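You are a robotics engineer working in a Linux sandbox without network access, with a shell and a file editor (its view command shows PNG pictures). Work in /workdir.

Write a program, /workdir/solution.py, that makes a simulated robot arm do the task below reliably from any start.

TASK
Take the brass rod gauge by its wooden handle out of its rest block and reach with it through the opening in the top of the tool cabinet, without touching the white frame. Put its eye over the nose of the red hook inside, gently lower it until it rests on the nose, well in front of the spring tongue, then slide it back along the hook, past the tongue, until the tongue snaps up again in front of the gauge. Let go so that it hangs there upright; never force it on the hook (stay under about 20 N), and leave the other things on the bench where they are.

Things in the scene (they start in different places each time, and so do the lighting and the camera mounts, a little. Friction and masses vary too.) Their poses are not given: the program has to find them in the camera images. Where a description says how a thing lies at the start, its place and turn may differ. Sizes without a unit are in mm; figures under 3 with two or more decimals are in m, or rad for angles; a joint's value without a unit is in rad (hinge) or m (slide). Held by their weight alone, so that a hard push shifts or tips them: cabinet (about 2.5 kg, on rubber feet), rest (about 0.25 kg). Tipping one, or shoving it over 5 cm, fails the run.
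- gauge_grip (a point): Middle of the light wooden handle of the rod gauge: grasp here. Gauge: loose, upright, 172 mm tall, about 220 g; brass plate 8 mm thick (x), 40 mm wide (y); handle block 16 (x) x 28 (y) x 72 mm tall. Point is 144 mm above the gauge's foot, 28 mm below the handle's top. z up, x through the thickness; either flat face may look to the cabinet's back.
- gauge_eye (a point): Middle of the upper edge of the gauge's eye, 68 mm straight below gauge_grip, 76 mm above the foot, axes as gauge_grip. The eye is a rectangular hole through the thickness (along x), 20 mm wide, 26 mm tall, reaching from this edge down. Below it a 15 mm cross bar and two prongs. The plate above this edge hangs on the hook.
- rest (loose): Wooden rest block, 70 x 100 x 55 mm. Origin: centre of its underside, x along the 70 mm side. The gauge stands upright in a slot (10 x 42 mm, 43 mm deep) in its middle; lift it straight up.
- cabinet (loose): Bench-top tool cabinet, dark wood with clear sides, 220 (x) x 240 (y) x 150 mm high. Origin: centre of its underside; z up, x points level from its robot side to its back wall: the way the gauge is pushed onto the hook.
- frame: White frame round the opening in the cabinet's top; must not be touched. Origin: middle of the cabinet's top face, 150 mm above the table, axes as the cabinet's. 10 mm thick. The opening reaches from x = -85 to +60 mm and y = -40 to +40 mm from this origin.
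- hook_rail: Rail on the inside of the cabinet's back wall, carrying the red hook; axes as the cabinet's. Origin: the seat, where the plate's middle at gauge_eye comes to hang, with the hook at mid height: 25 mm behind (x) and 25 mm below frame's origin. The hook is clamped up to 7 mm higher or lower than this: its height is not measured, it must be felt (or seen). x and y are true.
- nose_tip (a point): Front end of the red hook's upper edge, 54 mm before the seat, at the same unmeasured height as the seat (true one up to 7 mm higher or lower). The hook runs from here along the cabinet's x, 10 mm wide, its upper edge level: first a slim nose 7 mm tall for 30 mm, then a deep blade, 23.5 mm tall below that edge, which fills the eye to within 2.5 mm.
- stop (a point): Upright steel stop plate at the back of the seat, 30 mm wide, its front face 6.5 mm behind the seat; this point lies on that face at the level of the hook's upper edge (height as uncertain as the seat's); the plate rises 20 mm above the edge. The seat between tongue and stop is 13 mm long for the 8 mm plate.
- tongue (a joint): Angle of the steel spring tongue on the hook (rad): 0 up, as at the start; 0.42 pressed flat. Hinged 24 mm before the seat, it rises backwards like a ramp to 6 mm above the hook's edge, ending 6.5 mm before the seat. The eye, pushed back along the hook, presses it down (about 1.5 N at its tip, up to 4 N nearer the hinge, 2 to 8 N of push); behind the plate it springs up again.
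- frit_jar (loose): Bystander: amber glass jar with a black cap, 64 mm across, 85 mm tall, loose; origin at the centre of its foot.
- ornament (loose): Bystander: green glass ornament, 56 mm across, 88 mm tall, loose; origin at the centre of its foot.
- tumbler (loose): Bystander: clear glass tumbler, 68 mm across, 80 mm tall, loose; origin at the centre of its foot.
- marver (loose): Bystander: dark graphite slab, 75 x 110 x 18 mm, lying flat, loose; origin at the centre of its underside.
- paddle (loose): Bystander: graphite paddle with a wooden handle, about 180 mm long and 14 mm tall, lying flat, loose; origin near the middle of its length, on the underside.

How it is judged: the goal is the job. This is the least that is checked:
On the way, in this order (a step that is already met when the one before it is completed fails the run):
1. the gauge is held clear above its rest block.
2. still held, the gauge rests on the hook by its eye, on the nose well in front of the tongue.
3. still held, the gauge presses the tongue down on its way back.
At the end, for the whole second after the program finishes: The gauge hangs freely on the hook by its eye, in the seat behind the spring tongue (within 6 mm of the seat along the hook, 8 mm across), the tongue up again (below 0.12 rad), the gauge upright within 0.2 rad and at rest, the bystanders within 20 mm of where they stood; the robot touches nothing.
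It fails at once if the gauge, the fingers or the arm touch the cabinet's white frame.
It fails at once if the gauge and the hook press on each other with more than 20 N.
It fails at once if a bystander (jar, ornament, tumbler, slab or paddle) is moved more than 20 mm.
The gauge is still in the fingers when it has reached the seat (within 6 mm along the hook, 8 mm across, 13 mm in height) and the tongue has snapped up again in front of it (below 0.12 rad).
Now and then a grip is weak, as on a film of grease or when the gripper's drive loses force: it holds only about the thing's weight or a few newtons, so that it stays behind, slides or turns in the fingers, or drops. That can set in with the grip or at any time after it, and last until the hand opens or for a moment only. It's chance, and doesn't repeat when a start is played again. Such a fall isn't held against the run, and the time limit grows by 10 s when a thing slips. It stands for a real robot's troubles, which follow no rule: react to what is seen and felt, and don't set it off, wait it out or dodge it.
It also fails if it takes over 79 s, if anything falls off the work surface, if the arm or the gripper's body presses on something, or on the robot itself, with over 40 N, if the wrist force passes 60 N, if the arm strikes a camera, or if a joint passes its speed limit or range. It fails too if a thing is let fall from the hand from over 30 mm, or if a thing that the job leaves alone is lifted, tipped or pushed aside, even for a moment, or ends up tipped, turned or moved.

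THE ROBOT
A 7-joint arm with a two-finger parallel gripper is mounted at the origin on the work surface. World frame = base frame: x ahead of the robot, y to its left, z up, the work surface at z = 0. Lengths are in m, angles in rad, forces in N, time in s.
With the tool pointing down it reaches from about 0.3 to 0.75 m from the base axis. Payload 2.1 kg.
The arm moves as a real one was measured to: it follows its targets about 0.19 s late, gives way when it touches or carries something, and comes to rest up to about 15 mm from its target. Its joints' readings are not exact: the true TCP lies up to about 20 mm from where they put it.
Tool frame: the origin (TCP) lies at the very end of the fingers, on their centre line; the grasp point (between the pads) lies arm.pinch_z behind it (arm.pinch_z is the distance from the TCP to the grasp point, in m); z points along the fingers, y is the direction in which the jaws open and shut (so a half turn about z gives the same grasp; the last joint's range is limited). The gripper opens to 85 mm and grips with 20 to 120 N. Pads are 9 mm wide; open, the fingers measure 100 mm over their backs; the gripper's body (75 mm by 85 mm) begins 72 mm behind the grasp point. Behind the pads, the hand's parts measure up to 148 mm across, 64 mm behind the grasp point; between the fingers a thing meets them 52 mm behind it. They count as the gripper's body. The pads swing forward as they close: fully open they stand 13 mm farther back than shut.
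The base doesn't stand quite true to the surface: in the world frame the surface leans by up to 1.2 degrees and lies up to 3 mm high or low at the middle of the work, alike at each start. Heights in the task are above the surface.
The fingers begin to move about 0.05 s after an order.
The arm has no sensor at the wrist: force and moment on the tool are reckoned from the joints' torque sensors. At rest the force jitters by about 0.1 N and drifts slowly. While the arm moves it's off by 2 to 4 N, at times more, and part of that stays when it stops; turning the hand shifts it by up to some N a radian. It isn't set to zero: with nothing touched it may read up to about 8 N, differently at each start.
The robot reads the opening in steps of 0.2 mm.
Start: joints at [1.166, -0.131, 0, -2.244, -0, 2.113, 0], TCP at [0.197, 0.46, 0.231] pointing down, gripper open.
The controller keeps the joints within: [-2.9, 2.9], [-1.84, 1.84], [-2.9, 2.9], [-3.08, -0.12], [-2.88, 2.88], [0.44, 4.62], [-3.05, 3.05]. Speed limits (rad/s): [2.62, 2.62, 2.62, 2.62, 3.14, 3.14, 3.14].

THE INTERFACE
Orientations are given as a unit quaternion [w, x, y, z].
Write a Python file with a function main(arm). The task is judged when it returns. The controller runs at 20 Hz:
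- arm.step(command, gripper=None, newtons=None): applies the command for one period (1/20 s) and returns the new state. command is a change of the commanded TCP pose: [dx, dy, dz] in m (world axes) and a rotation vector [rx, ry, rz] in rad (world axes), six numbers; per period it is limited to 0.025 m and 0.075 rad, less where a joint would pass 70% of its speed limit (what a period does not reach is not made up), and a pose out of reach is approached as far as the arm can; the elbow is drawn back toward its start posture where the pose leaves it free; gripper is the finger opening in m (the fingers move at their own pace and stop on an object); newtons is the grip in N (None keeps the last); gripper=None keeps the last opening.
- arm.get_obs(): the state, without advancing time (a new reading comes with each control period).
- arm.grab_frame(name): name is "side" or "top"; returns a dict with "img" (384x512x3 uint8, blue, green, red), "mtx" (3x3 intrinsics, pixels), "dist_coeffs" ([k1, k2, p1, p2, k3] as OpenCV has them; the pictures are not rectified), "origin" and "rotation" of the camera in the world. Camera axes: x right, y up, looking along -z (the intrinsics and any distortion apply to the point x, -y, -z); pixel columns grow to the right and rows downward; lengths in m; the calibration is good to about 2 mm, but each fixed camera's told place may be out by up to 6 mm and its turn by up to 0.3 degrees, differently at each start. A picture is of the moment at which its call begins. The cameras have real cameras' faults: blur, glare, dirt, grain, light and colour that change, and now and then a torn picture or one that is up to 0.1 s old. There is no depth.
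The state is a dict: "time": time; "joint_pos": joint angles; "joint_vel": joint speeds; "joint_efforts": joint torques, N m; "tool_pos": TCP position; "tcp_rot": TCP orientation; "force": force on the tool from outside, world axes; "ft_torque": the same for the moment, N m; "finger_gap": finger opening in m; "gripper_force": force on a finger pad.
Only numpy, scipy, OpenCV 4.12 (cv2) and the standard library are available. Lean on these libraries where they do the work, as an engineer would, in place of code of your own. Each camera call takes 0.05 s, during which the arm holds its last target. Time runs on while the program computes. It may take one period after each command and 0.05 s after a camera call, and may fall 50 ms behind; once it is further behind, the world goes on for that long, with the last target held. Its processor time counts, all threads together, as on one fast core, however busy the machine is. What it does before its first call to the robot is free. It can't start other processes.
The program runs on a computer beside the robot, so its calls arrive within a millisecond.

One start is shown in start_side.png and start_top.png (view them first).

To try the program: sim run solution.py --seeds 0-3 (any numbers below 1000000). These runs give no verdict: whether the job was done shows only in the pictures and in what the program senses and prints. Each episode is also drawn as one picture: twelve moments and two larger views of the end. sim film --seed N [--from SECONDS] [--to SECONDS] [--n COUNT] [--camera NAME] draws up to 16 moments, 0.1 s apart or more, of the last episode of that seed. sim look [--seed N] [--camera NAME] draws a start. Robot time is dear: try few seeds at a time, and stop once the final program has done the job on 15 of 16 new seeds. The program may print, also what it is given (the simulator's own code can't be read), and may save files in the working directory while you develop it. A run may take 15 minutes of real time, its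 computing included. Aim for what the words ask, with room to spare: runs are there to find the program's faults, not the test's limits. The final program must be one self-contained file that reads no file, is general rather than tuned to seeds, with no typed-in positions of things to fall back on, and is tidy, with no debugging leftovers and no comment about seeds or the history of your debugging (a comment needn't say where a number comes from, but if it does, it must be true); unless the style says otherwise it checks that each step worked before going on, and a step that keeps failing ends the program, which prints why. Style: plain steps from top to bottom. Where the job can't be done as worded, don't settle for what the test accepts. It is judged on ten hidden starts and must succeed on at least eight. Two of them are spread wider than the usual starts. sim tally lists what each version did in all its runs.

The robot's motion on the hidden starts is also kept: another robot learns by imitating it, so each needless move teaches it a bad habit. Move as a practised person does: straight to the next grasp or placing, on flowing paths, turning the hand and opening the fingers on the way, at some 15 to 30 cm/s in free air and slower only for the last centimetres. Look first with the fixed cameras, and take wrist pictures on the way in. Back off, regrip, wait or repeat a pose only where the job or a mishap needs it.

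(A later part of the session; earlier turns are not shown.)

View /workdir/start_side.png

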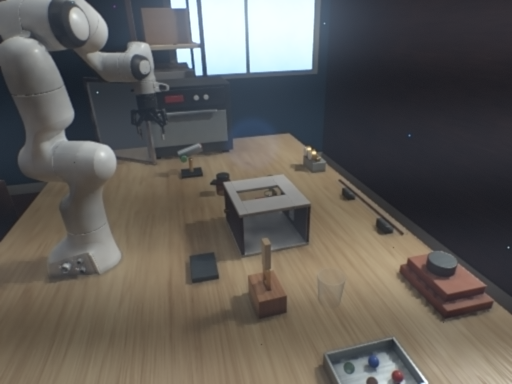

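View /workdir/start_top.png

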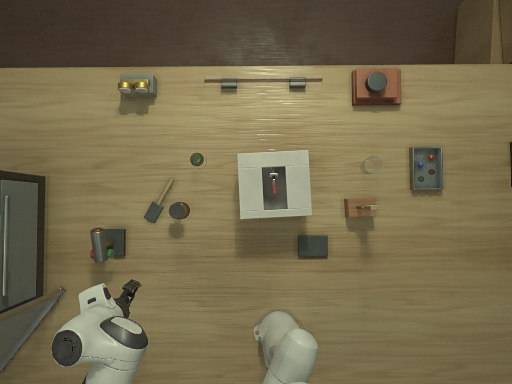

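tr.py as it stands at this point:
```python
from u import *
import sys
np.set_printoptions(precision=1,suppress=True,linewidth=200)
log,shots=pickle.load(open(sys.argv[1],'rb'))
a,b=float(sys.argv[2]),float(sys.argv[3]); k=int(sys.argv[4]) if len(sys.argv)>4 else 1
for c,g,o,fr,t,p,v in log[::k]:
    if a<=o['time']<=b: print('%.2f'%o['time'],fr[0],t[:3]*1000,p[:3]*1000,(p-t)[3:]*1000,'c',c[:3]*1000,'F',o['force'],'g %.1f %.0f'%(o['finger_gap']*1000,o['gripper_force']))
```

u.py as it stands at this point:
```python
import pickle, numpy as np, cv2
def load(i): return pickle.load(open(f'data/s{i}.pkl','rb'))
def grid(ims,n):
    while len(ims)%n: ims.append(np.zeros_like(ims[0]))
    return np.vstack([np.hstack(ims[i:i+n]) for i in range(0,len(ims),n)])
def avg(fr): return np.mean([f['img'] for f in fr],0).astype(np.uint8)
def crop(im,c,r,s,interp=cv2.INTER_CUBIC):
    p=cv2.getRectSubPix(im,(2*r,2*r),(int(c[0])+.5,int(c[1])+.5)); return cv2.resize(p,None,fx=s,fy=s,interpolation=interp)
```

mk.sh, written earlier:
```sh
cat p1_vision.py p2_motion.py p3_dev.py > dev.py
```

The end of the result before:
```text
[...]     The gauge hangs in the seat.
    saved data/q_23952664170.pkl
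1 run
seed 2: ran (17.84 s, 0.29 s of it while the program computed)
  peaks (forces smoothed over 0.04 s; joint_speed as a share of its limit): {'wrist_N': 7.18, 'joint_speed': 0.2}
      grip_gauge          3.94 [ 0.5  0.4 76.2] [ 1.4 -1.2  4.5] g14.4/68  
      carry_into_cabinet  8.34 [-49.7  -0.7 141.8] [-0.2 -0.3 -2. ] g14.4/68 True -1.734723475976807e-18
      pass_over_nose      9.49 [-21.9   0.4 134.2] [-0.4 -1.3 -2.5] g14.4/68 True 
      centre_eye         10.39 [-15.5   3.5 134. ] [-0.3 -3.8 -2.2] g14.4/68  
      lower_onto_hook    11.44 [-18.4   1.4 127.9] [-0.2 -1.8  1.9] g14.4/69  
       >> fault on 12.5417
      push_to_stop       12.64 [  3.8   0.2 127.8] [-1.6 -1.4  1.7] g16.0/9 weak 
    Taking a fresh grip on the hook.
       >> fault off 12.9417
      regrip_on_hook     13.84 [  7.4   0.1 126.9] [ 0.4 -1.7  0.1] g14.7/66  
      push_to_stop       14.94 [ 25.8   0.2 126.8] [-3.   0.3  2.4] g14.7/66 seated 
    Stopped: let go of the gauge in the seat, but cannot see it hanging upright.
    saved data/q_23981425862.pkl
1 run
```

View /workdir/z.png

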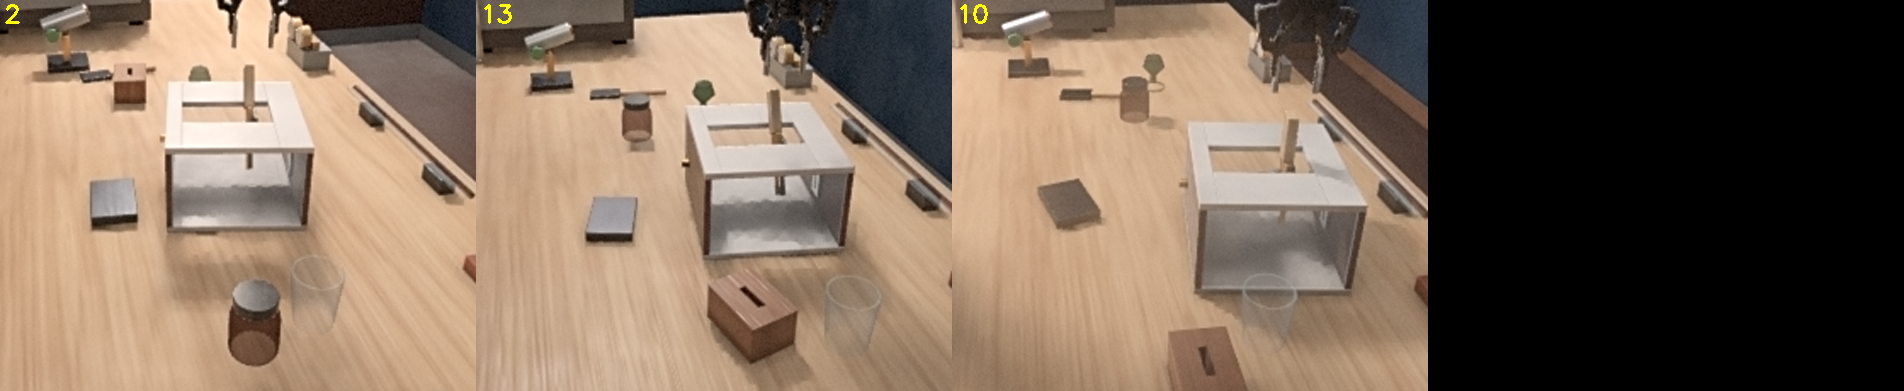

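```bash
cd /workdir && python3 tr.py data/q_23921462846.pkl 11.8 15.7 2; echo; python3 tr.py data/q_23952664170.pkl 15.7 18 2
```

```text
11.84 c [-18.    2.  135.5] [-22.9   0.4 133.5] [ -0.8 -11.7  -3. ] c [-1.2  2.3  0.3] F [-1.4  2.7 -1.3] g 10.9 119
11.94 c [-18.    6.  135.5] [-19.1   0.3 134.1] [-0.9 -9.1 -3.3] c [-0.1  2.  -0.1] F [-0.4  3.5 -1.3] g 10.9 119
12.04 c [-18.   10.  135.5] [-16.5   0.4 134.6] [-1.  -6.6 -3.4] c [-0.1  2.  -0.1] F [-0.4  2.8 -1.8] g 10.9 119
12.14 c [-18.   14.  135.5] [-15.6   0.9 134.8] [-1.1 -4.9 -2.6] c [0. 2. 0.] F [-0.7  2.5 -1.9] g 10.9 119
12.24 c [-18.   17.  135.5] [-15.8   3.  134.8] [-1.1 -3.9  0.7] c [-0.   1.   0.1] F [-0.8  1.2 -1.7] g 10.9 119
12.34 c [-18.   17.  135.5] [-16.1   5.3 134.9] [-1.8 -3.5  3.8] c [-0.2 -0.   0.1] F [-0.7  0.2 -1.7] g 10.9 119
12.44 c [-18.   14.1 135.5] [-16.1   5.2 134.8] [-3.4 -3.5  2.8] c [-0.5 -3.2  0.2] F [-0.8  0.4 -1.6] g 10.9 119
12.54 c [-18.    8.3 135.5] [-16.1   5.2 134.9] [-3.4 -3.5  1.5] c [-0.5 -3.   0.1] F [-0.9  0.8 -1.4] g 10.9 119
12.64 c [-18.    2.6 135.5] [-16.2   4.6 134.9] [-3.7 -3.3  0.7] c [-0.5 -3.   0.1] F [-0.3  2.6 -1.5] g 10.9 119
12.74 c [-18.   -0.3 134.5] [-16.4   3.1 134.9] [-4.2 -2.4 -1.6] c [ 1.1  6.5 -1.4] F [-0.5  4.4 -1.6] g 10.9 119
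12.84 c [-18.   -0.3 132.5] [-16.8   1.2 134.8] [-4.4 -1.1 -4.4] c [ 0.1 -0.8 -1. ] F [-1.   3.4 -0.8] g 10.9 119
12.94 c [-18.   -0.3 130.5] [-16.8   0.4 134.7] [-4.5 -1.1 -5.7] c [-0.1 -1.  -1. ] F [-1.   3.9 -0.4] g 10.9 119
13.04 c [-18.   -0.3 128.5] [-16.8   0.3 134.6] [-4.5 -0.8 -5. ] c [-0.1 -0.5 -1. ] F [-1.   4.1 -0. ] g 10.9 119
13.14 c [-18.   -0.3 126.5] [-17.   -0.  133.9] [-4.5  0.2 -3.1] c [-0.   0.1 -1. ] F [-1.2  3.8 -0. ] g 10.9 119
13.24 c [-18.   -0.3 124.5] [-17.3  -1.1 132.6] [-4.6  2.3 -2. ] c [ 0.   0.4 -1. ] F [-0.9  3.1  0.5] g 10.9 119
13.34 c [-18.   -0.3 122.5] [-17.9  -2.  130.9] [-4.7  5.1 -2. ] c [ 0.1  0.4 -1. ] F [-0.3  3.   0.6] g 10.9 119
13.44 c [-18.   -0.3 120.5] [-19.   -2.3 128.9] [-4.8  8.6 -1.9] c [ 0.4  0.2 -1. ] F [-0.5  3.3  0.5] g 10.9 119
13.54 c [-18.   -0.3 118.5] [-20.3  -2.3 127. ] [-5.  11.8 -1.7] c [ 0.5  0.1 -1. ] F [-0.5  3.2  0.7] g 10.9 119
13.64 c [-18.   -0.3 116.5] [-20.3  -2.2 125.2] [-4.6 10.5 -1.5] c [ 0.1  0.1 -1. ] F [-0.7  3.2  0.9] g 10.9 119
13.74 c [-18.   -0.3 114.5] [-19.5  -1.9 123.4] [-3.7  6.9 -1.3] c [-0.1  0.1 -1. ] F [-1.   3.5  1.2] g 10.9 119
13.84 c [-18.   -0.3 113.5] [-18.8  -1.7 122.1] [-3.   4.4 -1.2] c [-0.2  0.1  0. ] F [-1.4  3.6  3.3] g 10.9 119
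13.94 c [-18.   -0.3 113.5] [-18.   -1.5 122.1] [-2.5  2.3 -1.1] c [-0.1  0.1  0. ] F [-1.7  3.6  3.5] g 10.9 119
14.04 c [-18.   -0.3 113.5] [-17.9  -1.5 122.2] [-2.3  1.9 -0.9] c [-0.9 -0.2  0.6] F [-1.6  3.6  3.5] g 10.9 119
14.14 c [-18.   -0.3 113.5] [-17.9  -1.5 122.2] [-2.3  1.9 -0.8] c [-1.3 -0.3  0.8] F [-1.6  3.6  3.5] g 10.9 119
14.24 c [-18.   -0.3 113.5] [-17.9  -1.4 122.2] [-2.3  1.9 -0.8] c [-0. -0.  0.] F [-1.6  3.6  3.5] g 10.9 119
14.34 c [-17.9  -1.4 122.2] [-17.9  -1.4 122.2] [0. 0. 0.] c [0. 0. 0.] F [-1.6  3.6  3.6] g 10.9 119
14.44 c [-17.9  -1.4 122.2] [-18.   -1.4 122. ] [ 0.   0.4 -0.1] c [0. 0. 0.] F [-0.7  4.   2.3] g 24.3 0
14.54 c [-18.   -1.5 146. ] [-18.   -1.6 147.3] [-0.1  0.1  0. ] c [ 0.2  0.  -1. ] F [-0.5  3.9  2.2] g 30.0 0
14.64 c [-18.   -1.3 141.3] [-18.   -1.6 147.3] [-0.6  0.6 -0.1] c [ 0.2  0.1 -2.9] F [-0.4  3.8  2. ] g 30.0 0
14.74 c [-18.   -1.  135.3] [-18.1  -1.6 147.2] [-1.1  1.4 -0.4] c [ 0.   0.1 -3.6] F [-0.2  3.3  2.5] g 30.0 0
14.84 c [-18.   -0.7 129.3] [-19.2  -1.6 145.5] [-1.8  5.2 -0.4] c [ 0.5  0.1 -3.8] F [-0.8  3.2  3.5] g 30.0 0
14.94 c [-18.   -0.4 124.1] [-21.1  -1.6 141. ] [-2.5 11.3 -0.6] c [ 0.7  0.1 -2.7] F [-1.4  4.2  2.6] g 30.0 0
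15.04 c [-18.   -0.3 122.2] [-21.1  -1.5 134.2] [-2.6 11.2 -0.5] c [ 0.1  0.1 -0.3] F [-1.8  4.7  2.1] g 30.0 0
15.14 c [-18.   -0.3 122.2] [-20.2  -1.3 126.7] [-2.4  8.9 -0.4] c [0.  0.1 0.7] F [-0.7  4.9  1.4] g 30.0 0
15.24 c [-18.   -0.3 122.2] [-19.8  -1.2 121.3] [-2.3  8.6 -0.3] c [0.1 0.1 0.9] F [-0.5  5.6  1.6] g 24.0 0
15.34 c [-18.   -0.3 122.2] [-19.5  -1.2 119.9] [-2.3  8.1 -0.4] c [0.1 0.1 0.2] F [-0.8  5.3  0.2] g 14.4 68
15.44 c [-18.   -0.3 121.2] [-19.1  -1.2 120.2] [-2.2  6.6 -0.4] c [ 0.   0.1 -2.4] F [-1.   5.4  0.4] g 14.4 68
15.54 c [-18.   -0.3 119.2] [-18.9  -1.2 120.2] [-2.2  6.2 -0.4] c [ 0.1  0.1 -1. ] F [-1.2  5.2  1.7] g 14.4 68
15.64 c [-18.   -0.3 117.2] [-18.5  -1.2 120.1] [-2.1  4.6 -0.5] c [-0.2  0.1 -1. ] F [-1.5  5.   2.6] g 14.4 68

15.72 c [-12.1   0.  135.5] [-24.9  -1.3 134.5] [ -5.1 -13.8  -0.3] c [ 1.8 -0.2  0.2] F [-0.2  3.5 -1. ] g 14.4 68
15.82 c [-18.    4.  135.5] [-21.2  -1.2 134.3] [ -5.  -10.4  -0.1] c [0.  2.  0.2] F [ 0.5  2.8 -0.9] g 14.4 68
15.93 c [-18.    8.  135.5] [-17.7  -1.  134.3] [-5.  -7.   0.2] c [-0.1  2.   0.1] F [ 0.   1.9 -0.9] g 14.4 68
16.02 c [-18.   12.  135.5] [-15.8   0.3 134.1] [-5.  -5.6  2.2] c [-0.   2.   0.2] F [-0.2  1.8 -0.5] g 14.4 68
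16.12 c [-18.   16.  135.5] [-15.4   3.1 134.1] [-5.  -4.6  4.6] c [0.1 2.  0.1] F [-0.2  2.1 -0.4] g 14.4 68
16.23 c [-18.   17.  135.5] [-15.6   7.  134.2] [-5.  -3.6  4.9] c [-0.2  0.   0.1] F [-0.6 -2.1 -0.7] g 14.4 68
16.32 c [-18.   17.  135.5] [-15.6   7.  134.3] [-7.4 -3.5  1.7] c [-0.3 -0.   0.1] F [-0.1  0.2 -1.1] g 14.4 68
16.43 c [-18.   11.8 135.5] [-15.7   7.1 134.3] [-7.9 -3.3  0.6] c [-0.8 -2.8  0.2] F [ 0.1  0.6 -0.9] g 14.4 68
16.52 c [-18.    6.7 135.5] [-15.7   6.6 134.3] [-8.3 -3.2 -0. ] c [-0.7 -2.7  0.2] F [ 0.2  2.7 -0.9] g 14.4 68
16.62 c [-18.    1.5 135.5] [-16.2   6.2 134.3] [-6.2 -1.6 -3.1] c [-0.5 -2.6  0.2] F [ 0.5  3.  -0.6] g 14.4 68
16.73 c [-18.    1.5 133.5] [-16.6   4.3 134.3] [-4.6 -0.5 -7.5] c [ 0.2 -0.4 -0.9] F [0.2 3.3 0.1] g 14.4 68
16.82 c [-18.    1.5 131.5] [-16.7   1.2 134.3] [-4.4 -0.3 -8.7] c [ 0.1 -0.1 -1. ] F [0.2 3.  0.7] g 14.4 68
16.93 c [-18.    1.5 129.5] [-16.8   0.8 134.2] [-3.7 -0.2 -7.1] c [-0.1 -0.6 -1. ] F [0.3 3.4 0.7] g 14.4 68
17.02 c [-18.    1.5 127.5] [-16.8   1.1 134.2] [-2.5 -0.2 -4.8] c [-0.1 -0.  -1. ] F [0.2 3.3 1. ] g 14.4 68
17.12 c [-18.    1.5 125.5] [-16.9   1.3 133.7] [-1.7  0.6 -3.3] c [-0.  0. -1.] F [-0.1  3.1  0.9] g 14.4 68
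17.23 c [-18.    1.5 123.5] [-17.4   1.1 132.5] [-1.4  2.5 -2.9] c [ 0.1  0.1 -1. ] F [-0.3  3.2  1. ] g 14.4 68
17.32 c [-18.    1.5 121.5] [-18.3   0.8 130.6] [-1.1  5.7 -2.9] c [ 0.3  0.1 -1. ] F [0.  2.9 0.5] g 14.4 68
17.43 c [-18.    1.5 119.5] [-19.6   0.9 128.5] [-0.7  9.4 -2.6] c [ 0.5 -0.1 -1. ] F [0.3 2.3 0.7] g 14.4 68
17.52 c [-18.    1.5 117.5] [-20.4   1.  126.6] [-0.2 11.3 -2.3] c [ 0.4 -0.1 -1. ] F [-0.9  2.9  3.2] g 14.4 69
17.62 c [-18.    1.5 116.5] [-19.2   1.1 126.2] [-0.   7.4 -2. ] c [-0.4  0.1  0. ] F [-0.6  2.9  3. ] g 14.4 68
17.73 c [-18.    1.5 116.5] [-17.8   1.1 126.2] [ 0.1  3.  -1.9] c [-0.4  0.1  0. ] F [-0.9  2.9  3.7] g 14.4 68
17.82 c [-16.6   1.5 116.5] [-17.4   1.1 126.2] [ 0.2  1.8 -1.6] c [ 1.6 -0.3  0.2] F [-0.8  2.9  3.6] g 14.4 68
17.93 c [-13.8   1.5 116.5] [-17.4   1.1 126.1] [ 0.3  1.9 -1.4] c [ 1.1 -0.1 -0. ] F [-0.8  2.8  3.7] g 14.4 68
```

```bash
cd /workdir && sim film --seed 13 --from 14.2 --to 20.6 --n 4 --camera top; sim film --seed 13 --from 14.2 --to 15.7 --n 4 --camera side; python3 -c "
import cv2,glob,os
for f in sorted(glob.glob('pics/part*'),key=os.path.getmtime)[-2:]: print(f,cv2.imread(f).shape)"; python3 tr.py data/q_23921462846.pkl 15.7 18.6 3; cat p4.py
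```

```text
picture: /workdir/pics/part_5_13.png
picture: /workdir/pics/part_6_13.png
pics/part_5_13.png (900, 1200, 3)
pics/part_6_13.png (900, 1200, 3)
15.74 c [-15.2  -0.3 117.2] [-17.7  -1.1 120.1] [-2.   2.2 -0.4] c [ 1.2 -0.1  0.1] F [-1.6  5.2  3.2] g 14.4 68
15.89 c [-11.   -0.3 117.2] [-17.4  -1.1 120.1] [-1.9  1.  -0.4] c [ 1.2 -0.1 -0.1] F [-1.4  5.2  2.6] g 14.4 68
16.04 c [ -6.8  -0.3 117.2] [-17.4  -1.1 120.1] [-1.9  1.  -0.4] c [ 1.3 -0.1 -0.1] F [-1.5  5.2  2.6] g 14.4 68
16.19 c [ -2.6  -0.3 117.2] [-16.5  -1.1 120.1] [-1.9  0.3 -0.5] c [ 1.3 -0.1 -0. ] F [-1.6  5.   2.3] g 14.4 68
16.34 c [  1.6  -0.3 117.2] [-13.   -0.9 120.1] [-1.8 -2.7 -0.4] c [ 1.4 -0.1 -0. ] F [-2.1  4.5  2.3] g 14.4 68
16.49 c [  5.8  -0.3 117.2] [ -7.4  -0.7 120.1] [-1.6 -7.2 -0.6] c [ 1.5 -0.2 -0. ] F [-1.3  5.   3. ] g 14.4 68
16.64 c [ 10.   -0.3 117.2] [ -0.8  -0.3 120.1] [ -1.  -12.8  -0.8] c [ 1.5 -0.3 -0. ] F [-2.2  5.1  4.7] g 14.4 69
16.79 c [ 14.2  -0.3 117.2] [  1.6  -0.2 120.2] [-1.1 -4.5 -1. ] c [ 1.2 -0.2 -0. ] F [-1.8  5.2  3.7] g 14.4 69
16.94 c [ 18.4  -0.3 117.2] [  6.3   0.1 120.2] [-0.8 -3.1 -1.2] c [ 1.4 -0.3 -0. ] F [-0.2  4.7  3.8] g 14.4 69
17.09 c [ 22.6  -0.3 117.2] [ 12.4   0.4 120.1] [-0.5 -8.  -1.3] c [ 1.5 -0.4 -0. ] F [-0.2  4.3  2.7] g 14.4 69
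17.24 c [ 26.8  -0.3 117.2] [ 16.8   0.5 120.2] [-0.6 -5.9 -1.3] c [ 1.3 -0.3  0. ] F [-1.   5.   3.2] g 14.4 69
17.39 c [ 31.   -0.3 117.2] [ 21.4   0.7 120.2] [-0.8 -3.4 -1.4] c [ 1.4 -0.3 -0. ] F [-1.4  5.3  3.9] g 14.4 69
17.54 c [ 35.2  -0.3 117.2] [ 25.9   0.9 120.2] [-0.7 -3.1 -1.5] c [ 1.4 -0.4 -0. ] F [-1.5  4.8  4.5] g 14.4 69
17.69 c [ 39.4  -0.3 117.2] [ 28.9   1.  120.2] [-0.6  0.9 -1.9] c [ 1.2 -0.3  0. ] F [-3.9  5.2  5. ] g 14.4 69
17.84 c [ 42.2  -0.3 117.2] [ 28.9   0.9 120.2] [ 0.1 10.4 -3. ] c [-2.9  0.6  0.8] F [-6.   5.1  5.5] g 14.4 69
17.99 c [ 42.2  -0.3 117.2] [ 28.9   0.9 120.3] [ 0.3 14.2 -3.3] c [-2.9  0.6  0.8] F [-4.6  5.2  5. ] g 14.4 69
18.14 c [ 28.7   0.9 120.2] [ 28.7   0.9 120.2] [0. 0. 0.] c [0. 0. 0.] F [-3.9  5.1  5.2] g 14.4 69
18.29 c [ 28.7   0.9 120.2] [ 28.4   0.9 119.9] [-0.   0.8  0. ] c [0. 0. 0.] F [-1.5  4.3  2.1] g 35.4 0
18.44 c [ 28.7   0.9 121.7] [ 28.4   0.9 119.9] [-0.   0.8  0.1] c [-0.2 -0.   1.1] F [-1.4  4.6  2.3] g 49.9 0
18.59 c [ 28.7   0.9 132.8] [ 28.4   0.9 119.9] [-0.   0.8  0. ] c [0.  0.1 5.7] F [-1.6  4.3  2.1] g 49.9 0

def _main(arm):
    robot=survey(arm);reach_for_gauge(robot);grip_gauge(robot);carry_into_cabinet(robot);thread_eye(robot);centre_by_feel(robot)
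    y0=robot.target[1];print('centre',y0*1000)
    lower_onto_hook(robot);slide_to_seat(robot);P=[]
    for k,dy in enumerate(OFFS):
        if k:
            robot.close();robot.target=robot.place()
            for _ in range(3): robot.step(robot.target-at(0,0,.001),free=(0,0,0))
        t=robot.target.copy();t[1]=y0+dy/1000
        for _ in range(60):
            robot.step(t,free=(0,1,0))
            if abs(robot.place()[1]-t[1])<.0002 and abs(robot.now.velocity[1])<.002:break
        robot.relax();print(dy,robot.place()*1000-[0,y0*1000,0,0,0,0],robot.force())
        robot.open(OPEN)
        for _ in range(16): robot.send(np.zeros(6))
        c=robot.estimate.view('side',robot.estimate.thing('cabinet'))([.028,0,.16]).astype(int)
        im=merge([arm.grab_frame('side') for _ in range(3)]).clip(0,255).astype(np.uint8)
        im=cv2.resize(im[c[1]-40:c[1]+45,c[0]-20:c[0]+20],None,fx=6,fy=6,interpolation=cv2.INTER_CUBIC);cv2.putText(im,str(dy),(4,22),0,.8,(0,255,255),2);P.append(im)
    cv2.imwrite('data/stab_%d.png'%time.time_ns(),np.hstack(P))
OFFS=[0,-1,-1.5,-2,-2.5,-3,-3.5,-4]
```

```bash
cd /workdir && python3 -c "
from u import *
im=cv2.imread('pics/part_6_13.png')
L=[cv2.resize(im[450*i+150:450*i+310,600*j+290:600*j+410],None,fx=3.5,fy=3.5,interpolation=cv2.INTER_CUBIC) for i in (0,1) for j in (0,1)]
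cv2.imwrite('y.png',np.hstack(L))"
```

View /workdir/y.png

View /workdir/pics/part_5_13.png

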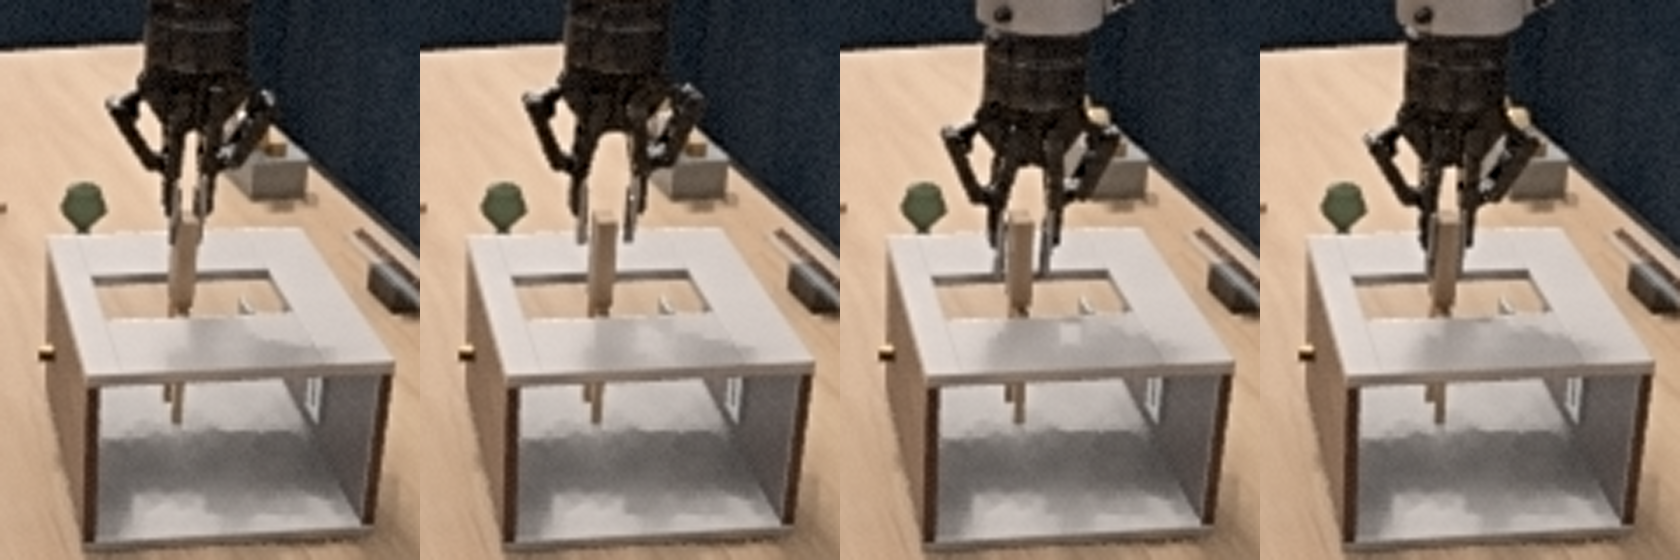

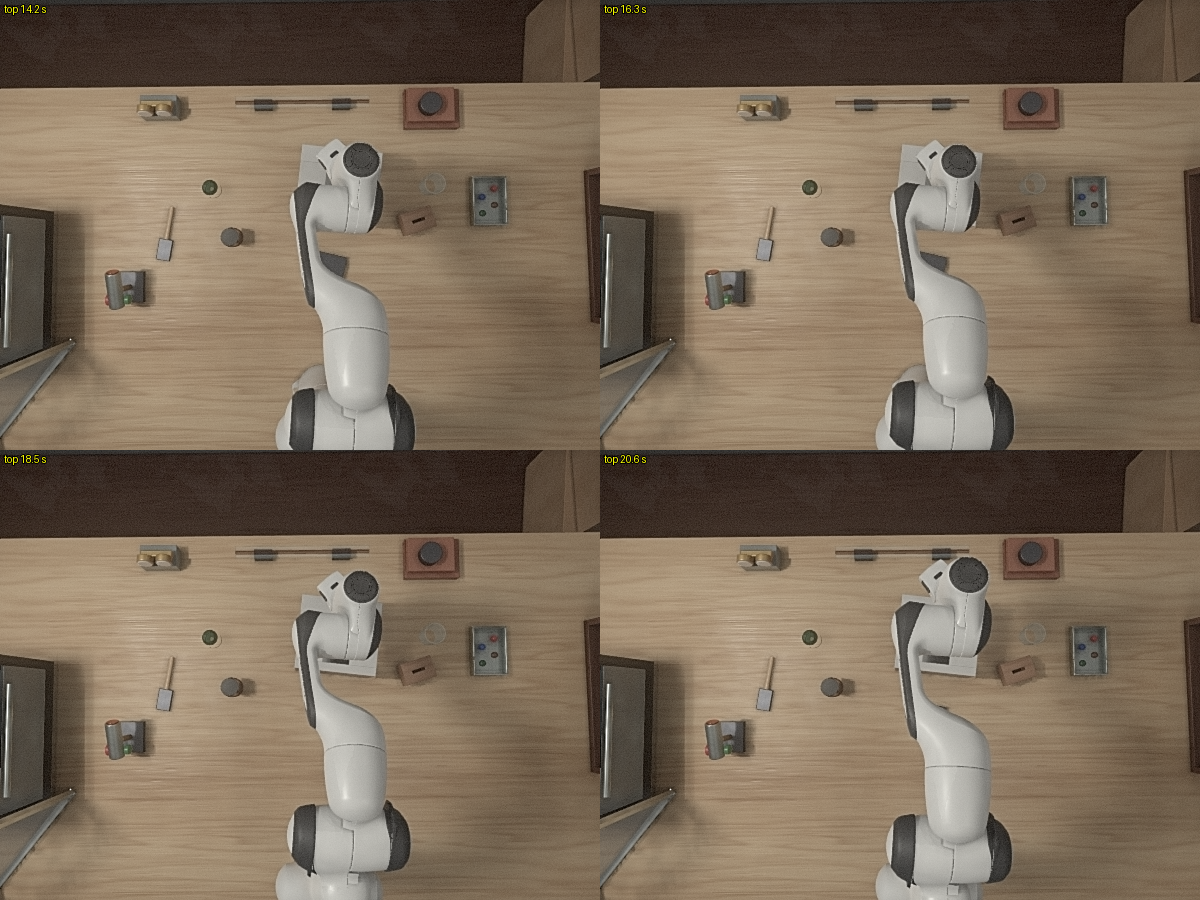

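```bash
cd /workdir && cat > zoom.py <<'EOF'
from u import *
import sys,subprocess
seed,t0,dt,x,y=sys.argv[1],*map(float,sys.argv[2:4]),*map(int,sys.argv[4:6]);L=[]
for k in range(2):
    a=t0+4*k*dt
    f=subprocess.run(f'sim film --seed {seed} --from {a} --to {a+3*dt} --n 4 --camera side',shell=True,capture_output=True,text=True).stdout.split()[-1]
    im=cv2.imread(f)
    for n,(i,j) in enumerate(((0,0),(0,1),(1,0),(1,1))):
        c=cv2.resize(im[450*i+y-60:450*i+y+70,600*j+x-22:600*j+x+22],None,fx=5,fy=5,interpolation=cv2.INTER_CUBIC)
        cv2.putText(c,'%.1f'%(a+n*dt),(4,22),0,.8,(0,255,255),2);L.append(c)
cv2.imwrite(sys.argv[6],np.hstack(L))
EOF
python3 zoom.py 13 17.9 0.2 362 225 y.png; python3 zoom.py 2 12.6 0.45 355 195 y2.png; ls data/stab*
```

View /workdir/y.png

View /workdir/y2.png

```text
data/stab_1799223293429006198.png
data/stab_1799223360638045759.png
```

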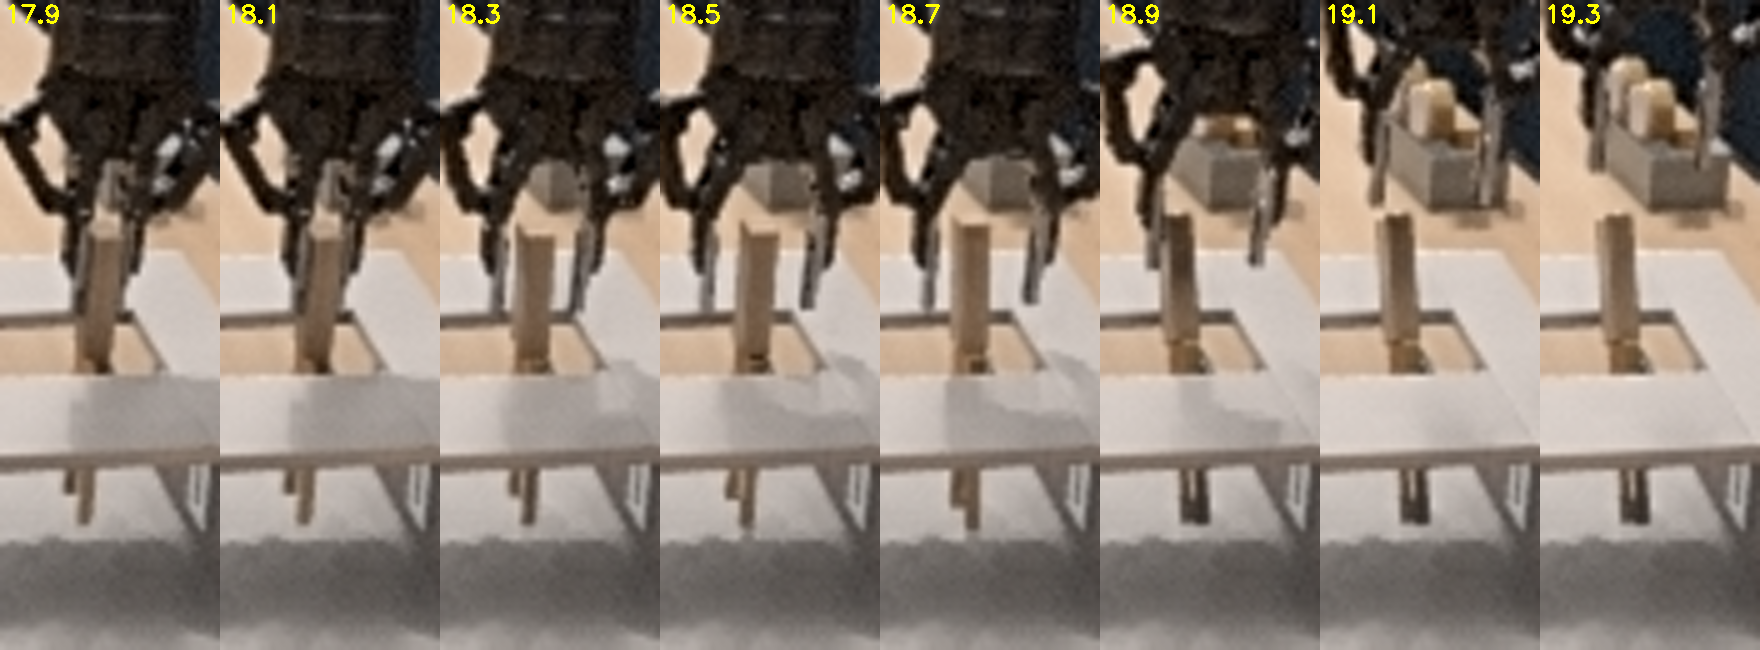

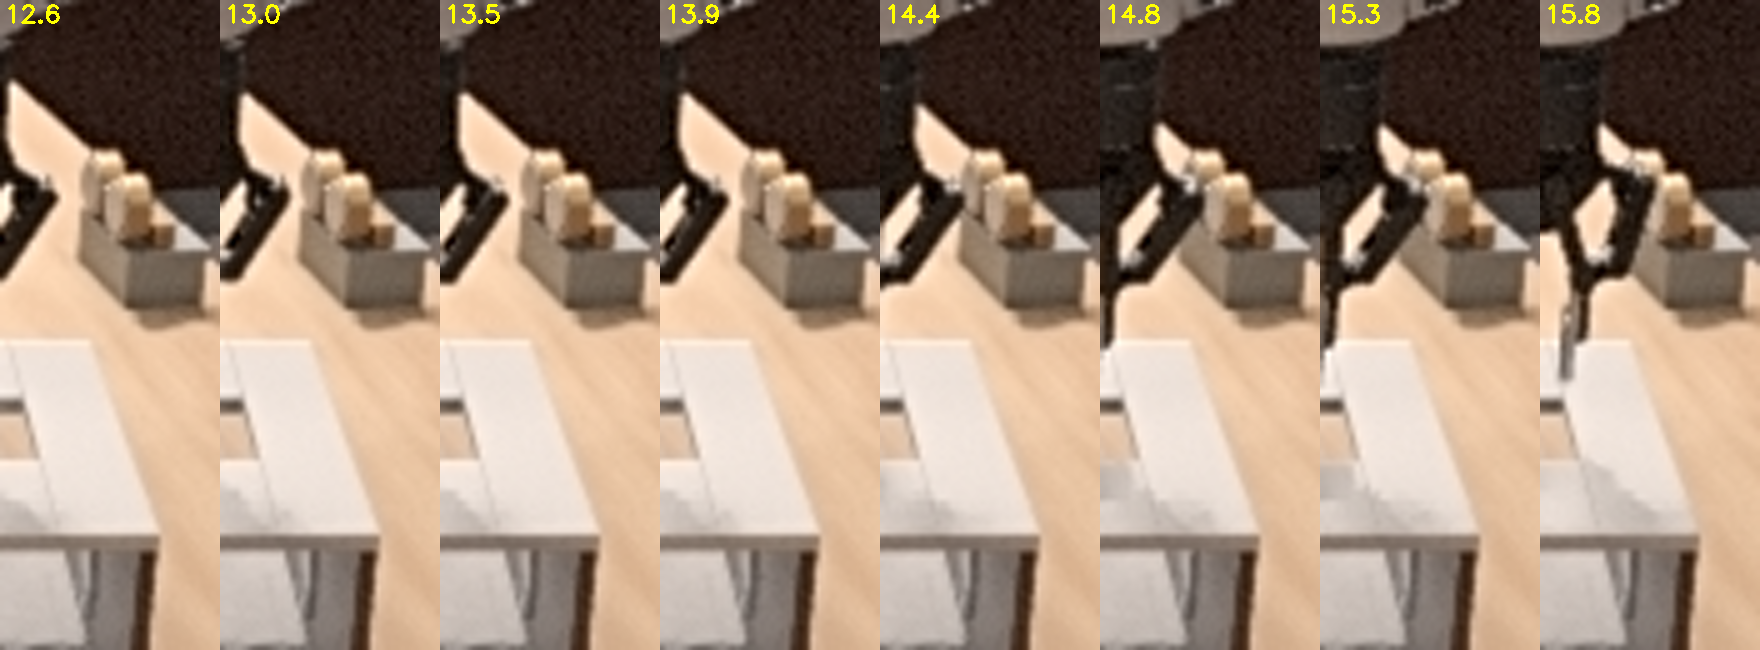

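```bash
cd /workdir && sed -i 's/centre_by_feel/centre_eye/; s/^OFFS=.*/OFFS=[0,0.8,1.2,1.6,2.0,2.4,2.8,3.2]/' p4.py; sh mk.sh; cat dev.py p4.py > stab.py; sim run stab.py --seeds 13,2 | grep -vE "drawn|printed"; python3 -c "
from u import *
import glob
cv2.imwrite('y.png',np.vstack([cv2.imread(f) for f in sorted(glob.glob('data/stab*'))[-2:]]))"
```

View /workdir/y.png

```text
seed 13: ran (52.68 s, 0.33 s of it while the program computed)
  peaks (forces smoothed over 0.04 s; joint_speed as a share of its limit): {'wrist_N': 8.23, 'joint_speed': 0.31}
      grip_gauge          5.88 [ 1.8 -1.1 76.2] [ 0.2 -0.2  5.9] g14.4/69  
      carry_into_cabinet  9.72 [-50.   -1.7 142. ] [ 2.  -0.3 -1.2] g14.4/68 True -0.0015000000000000013
      pass_over_nose     10.93 [-22.2   0.5 134.3] [ 1.8  0.4 -2.3] g14.4/68 True 
      centre_eye         11.82 [-16.1   5.9 134.7] [ 1.2 -0.4 -2.3] g14.4/68  
    centre 1.5610318884191092
      lower_onto_hook    13.22 [-17.9   1.1 120.5] [-0.  0.  3.] g14.4/69  
      push_to_stop       15.38 [ 29.4   2.  120.7] [-2.8  1.   2.5] g14.4/69 seated 
    0 [ 29.3119   0.2939 120.5634   0.8005   1.4605  -0.305 ] [-2.059   1.6118  4.0609]
    0.8 [ 29.0663   0.4782 120.4647   0.7542   2.1376   0.0024] [0.8172 0.14   1.6276]
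    1.2 [ 29.0038   1.1072 120.4628   0.6854   2.2061   0.9595] [ 0.7414 -0.0032  1.793 ]
    1.6 [ 28.7245   1.4982 120.2139   0.6928   2.7857   1.5372] [ 1.9191 -0.0732  1.1331]
    2.0 [ 28.8302   1.831  120.4296   0.6486   2.4069   2.0582] [ 1.5511 -0.1001  1.8509]
    2.4 [ 28.7236   2.2363 120.3342   0.6568   2.6236   2.6476] [ 1.4404 -0.1073  0.9003]
    2.8 [ 28.7497   2.7498 120.4498   0.6511   2.437    3.426 ] [1.8114 0.0287 0.9951]
    3.2 [ 26.7794   3.0227 117.9362   0.4146   7.3279   3.9459] [ 2.8825 -0.5767  0.7548]
    saved data/q_24146052786.pkl
seed 2: ran (35.19 s, 0.34 s of it while the program computed)
  peaks (forces smoothed over 0.04 s; joint_speed as a share of its limit): {'wrist_N': 7.18, 'joint_speed': 0.2}
      grip_gauge          3.94 [ 0.5  0.4 76.2] [ 1.4 -1.2  4.5] g14.4/68  
      carry_into_cabinet  8.34 [-49.7  -0.7 141.8] [-0.2 -0.3 -2. ] g14.4/68 True -1.734723475976807e-18
      pass_over_nose      9.49 [-21.9   0.4 134.2] [-0.4 -1.3 -2.5] g14.4/68 True 
      centre_eye         10.39 [-15.5   3.5 134. ] [-0.3 -3.8 -2.2] g14.4/68  
    centre -0.7920772151828623
      lower_onto_hook    11.44 [-18.4   1.4 127.9] [-0.2 -1.8  1.9] g14.4/69  
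      push_to_stop       13.59 [ 27.8  -0.9 128. ] [-4.8 -1.5  3.4] g14.4/69 seated 
    0 [ 27.4481   0.1439 127.9354  -2.1432  13.3188   2.4102] [-3.2387 -1.8585  3.7148]
    0.8 [ 27.2048   1.0702 127.7893   2.022   14.4852   3.7652] [-0.4379 -0.4203  2.0828]
    1.2 [ 27.199    1.478  127.789    3.5355  14.6938   3.9492] [-0.1204 -0.0047  0.3794]
    1.6 [ 27.2183   1.7738 127.867    3.8896  14.6054   4.3228] [-0.4435 -0.4299  0.6959]
    2.0 [ 27.2536   2.0581 127.9369   4.1492  14.486    4.7391] [ 0.2114 -1.0835  0.4645]
    2.4 [ 27.2607   2.3958 128.0323   4.3636  14.3505   5.2025] [ 0.121  -2.0758  0.4662]
    2.8 [ 27.2746   2.7953 128.1313   4.5381  14.1581   5.7795] [ 0.2833 -2.524   1.0537]
    3.2 [ 27.2862   3.1558 128.2219   4.6993  13.9952   6.3168] [ 0.2603 -2.3393  0.8164]
    saved data/q_24128610361.pkl
2 run
```

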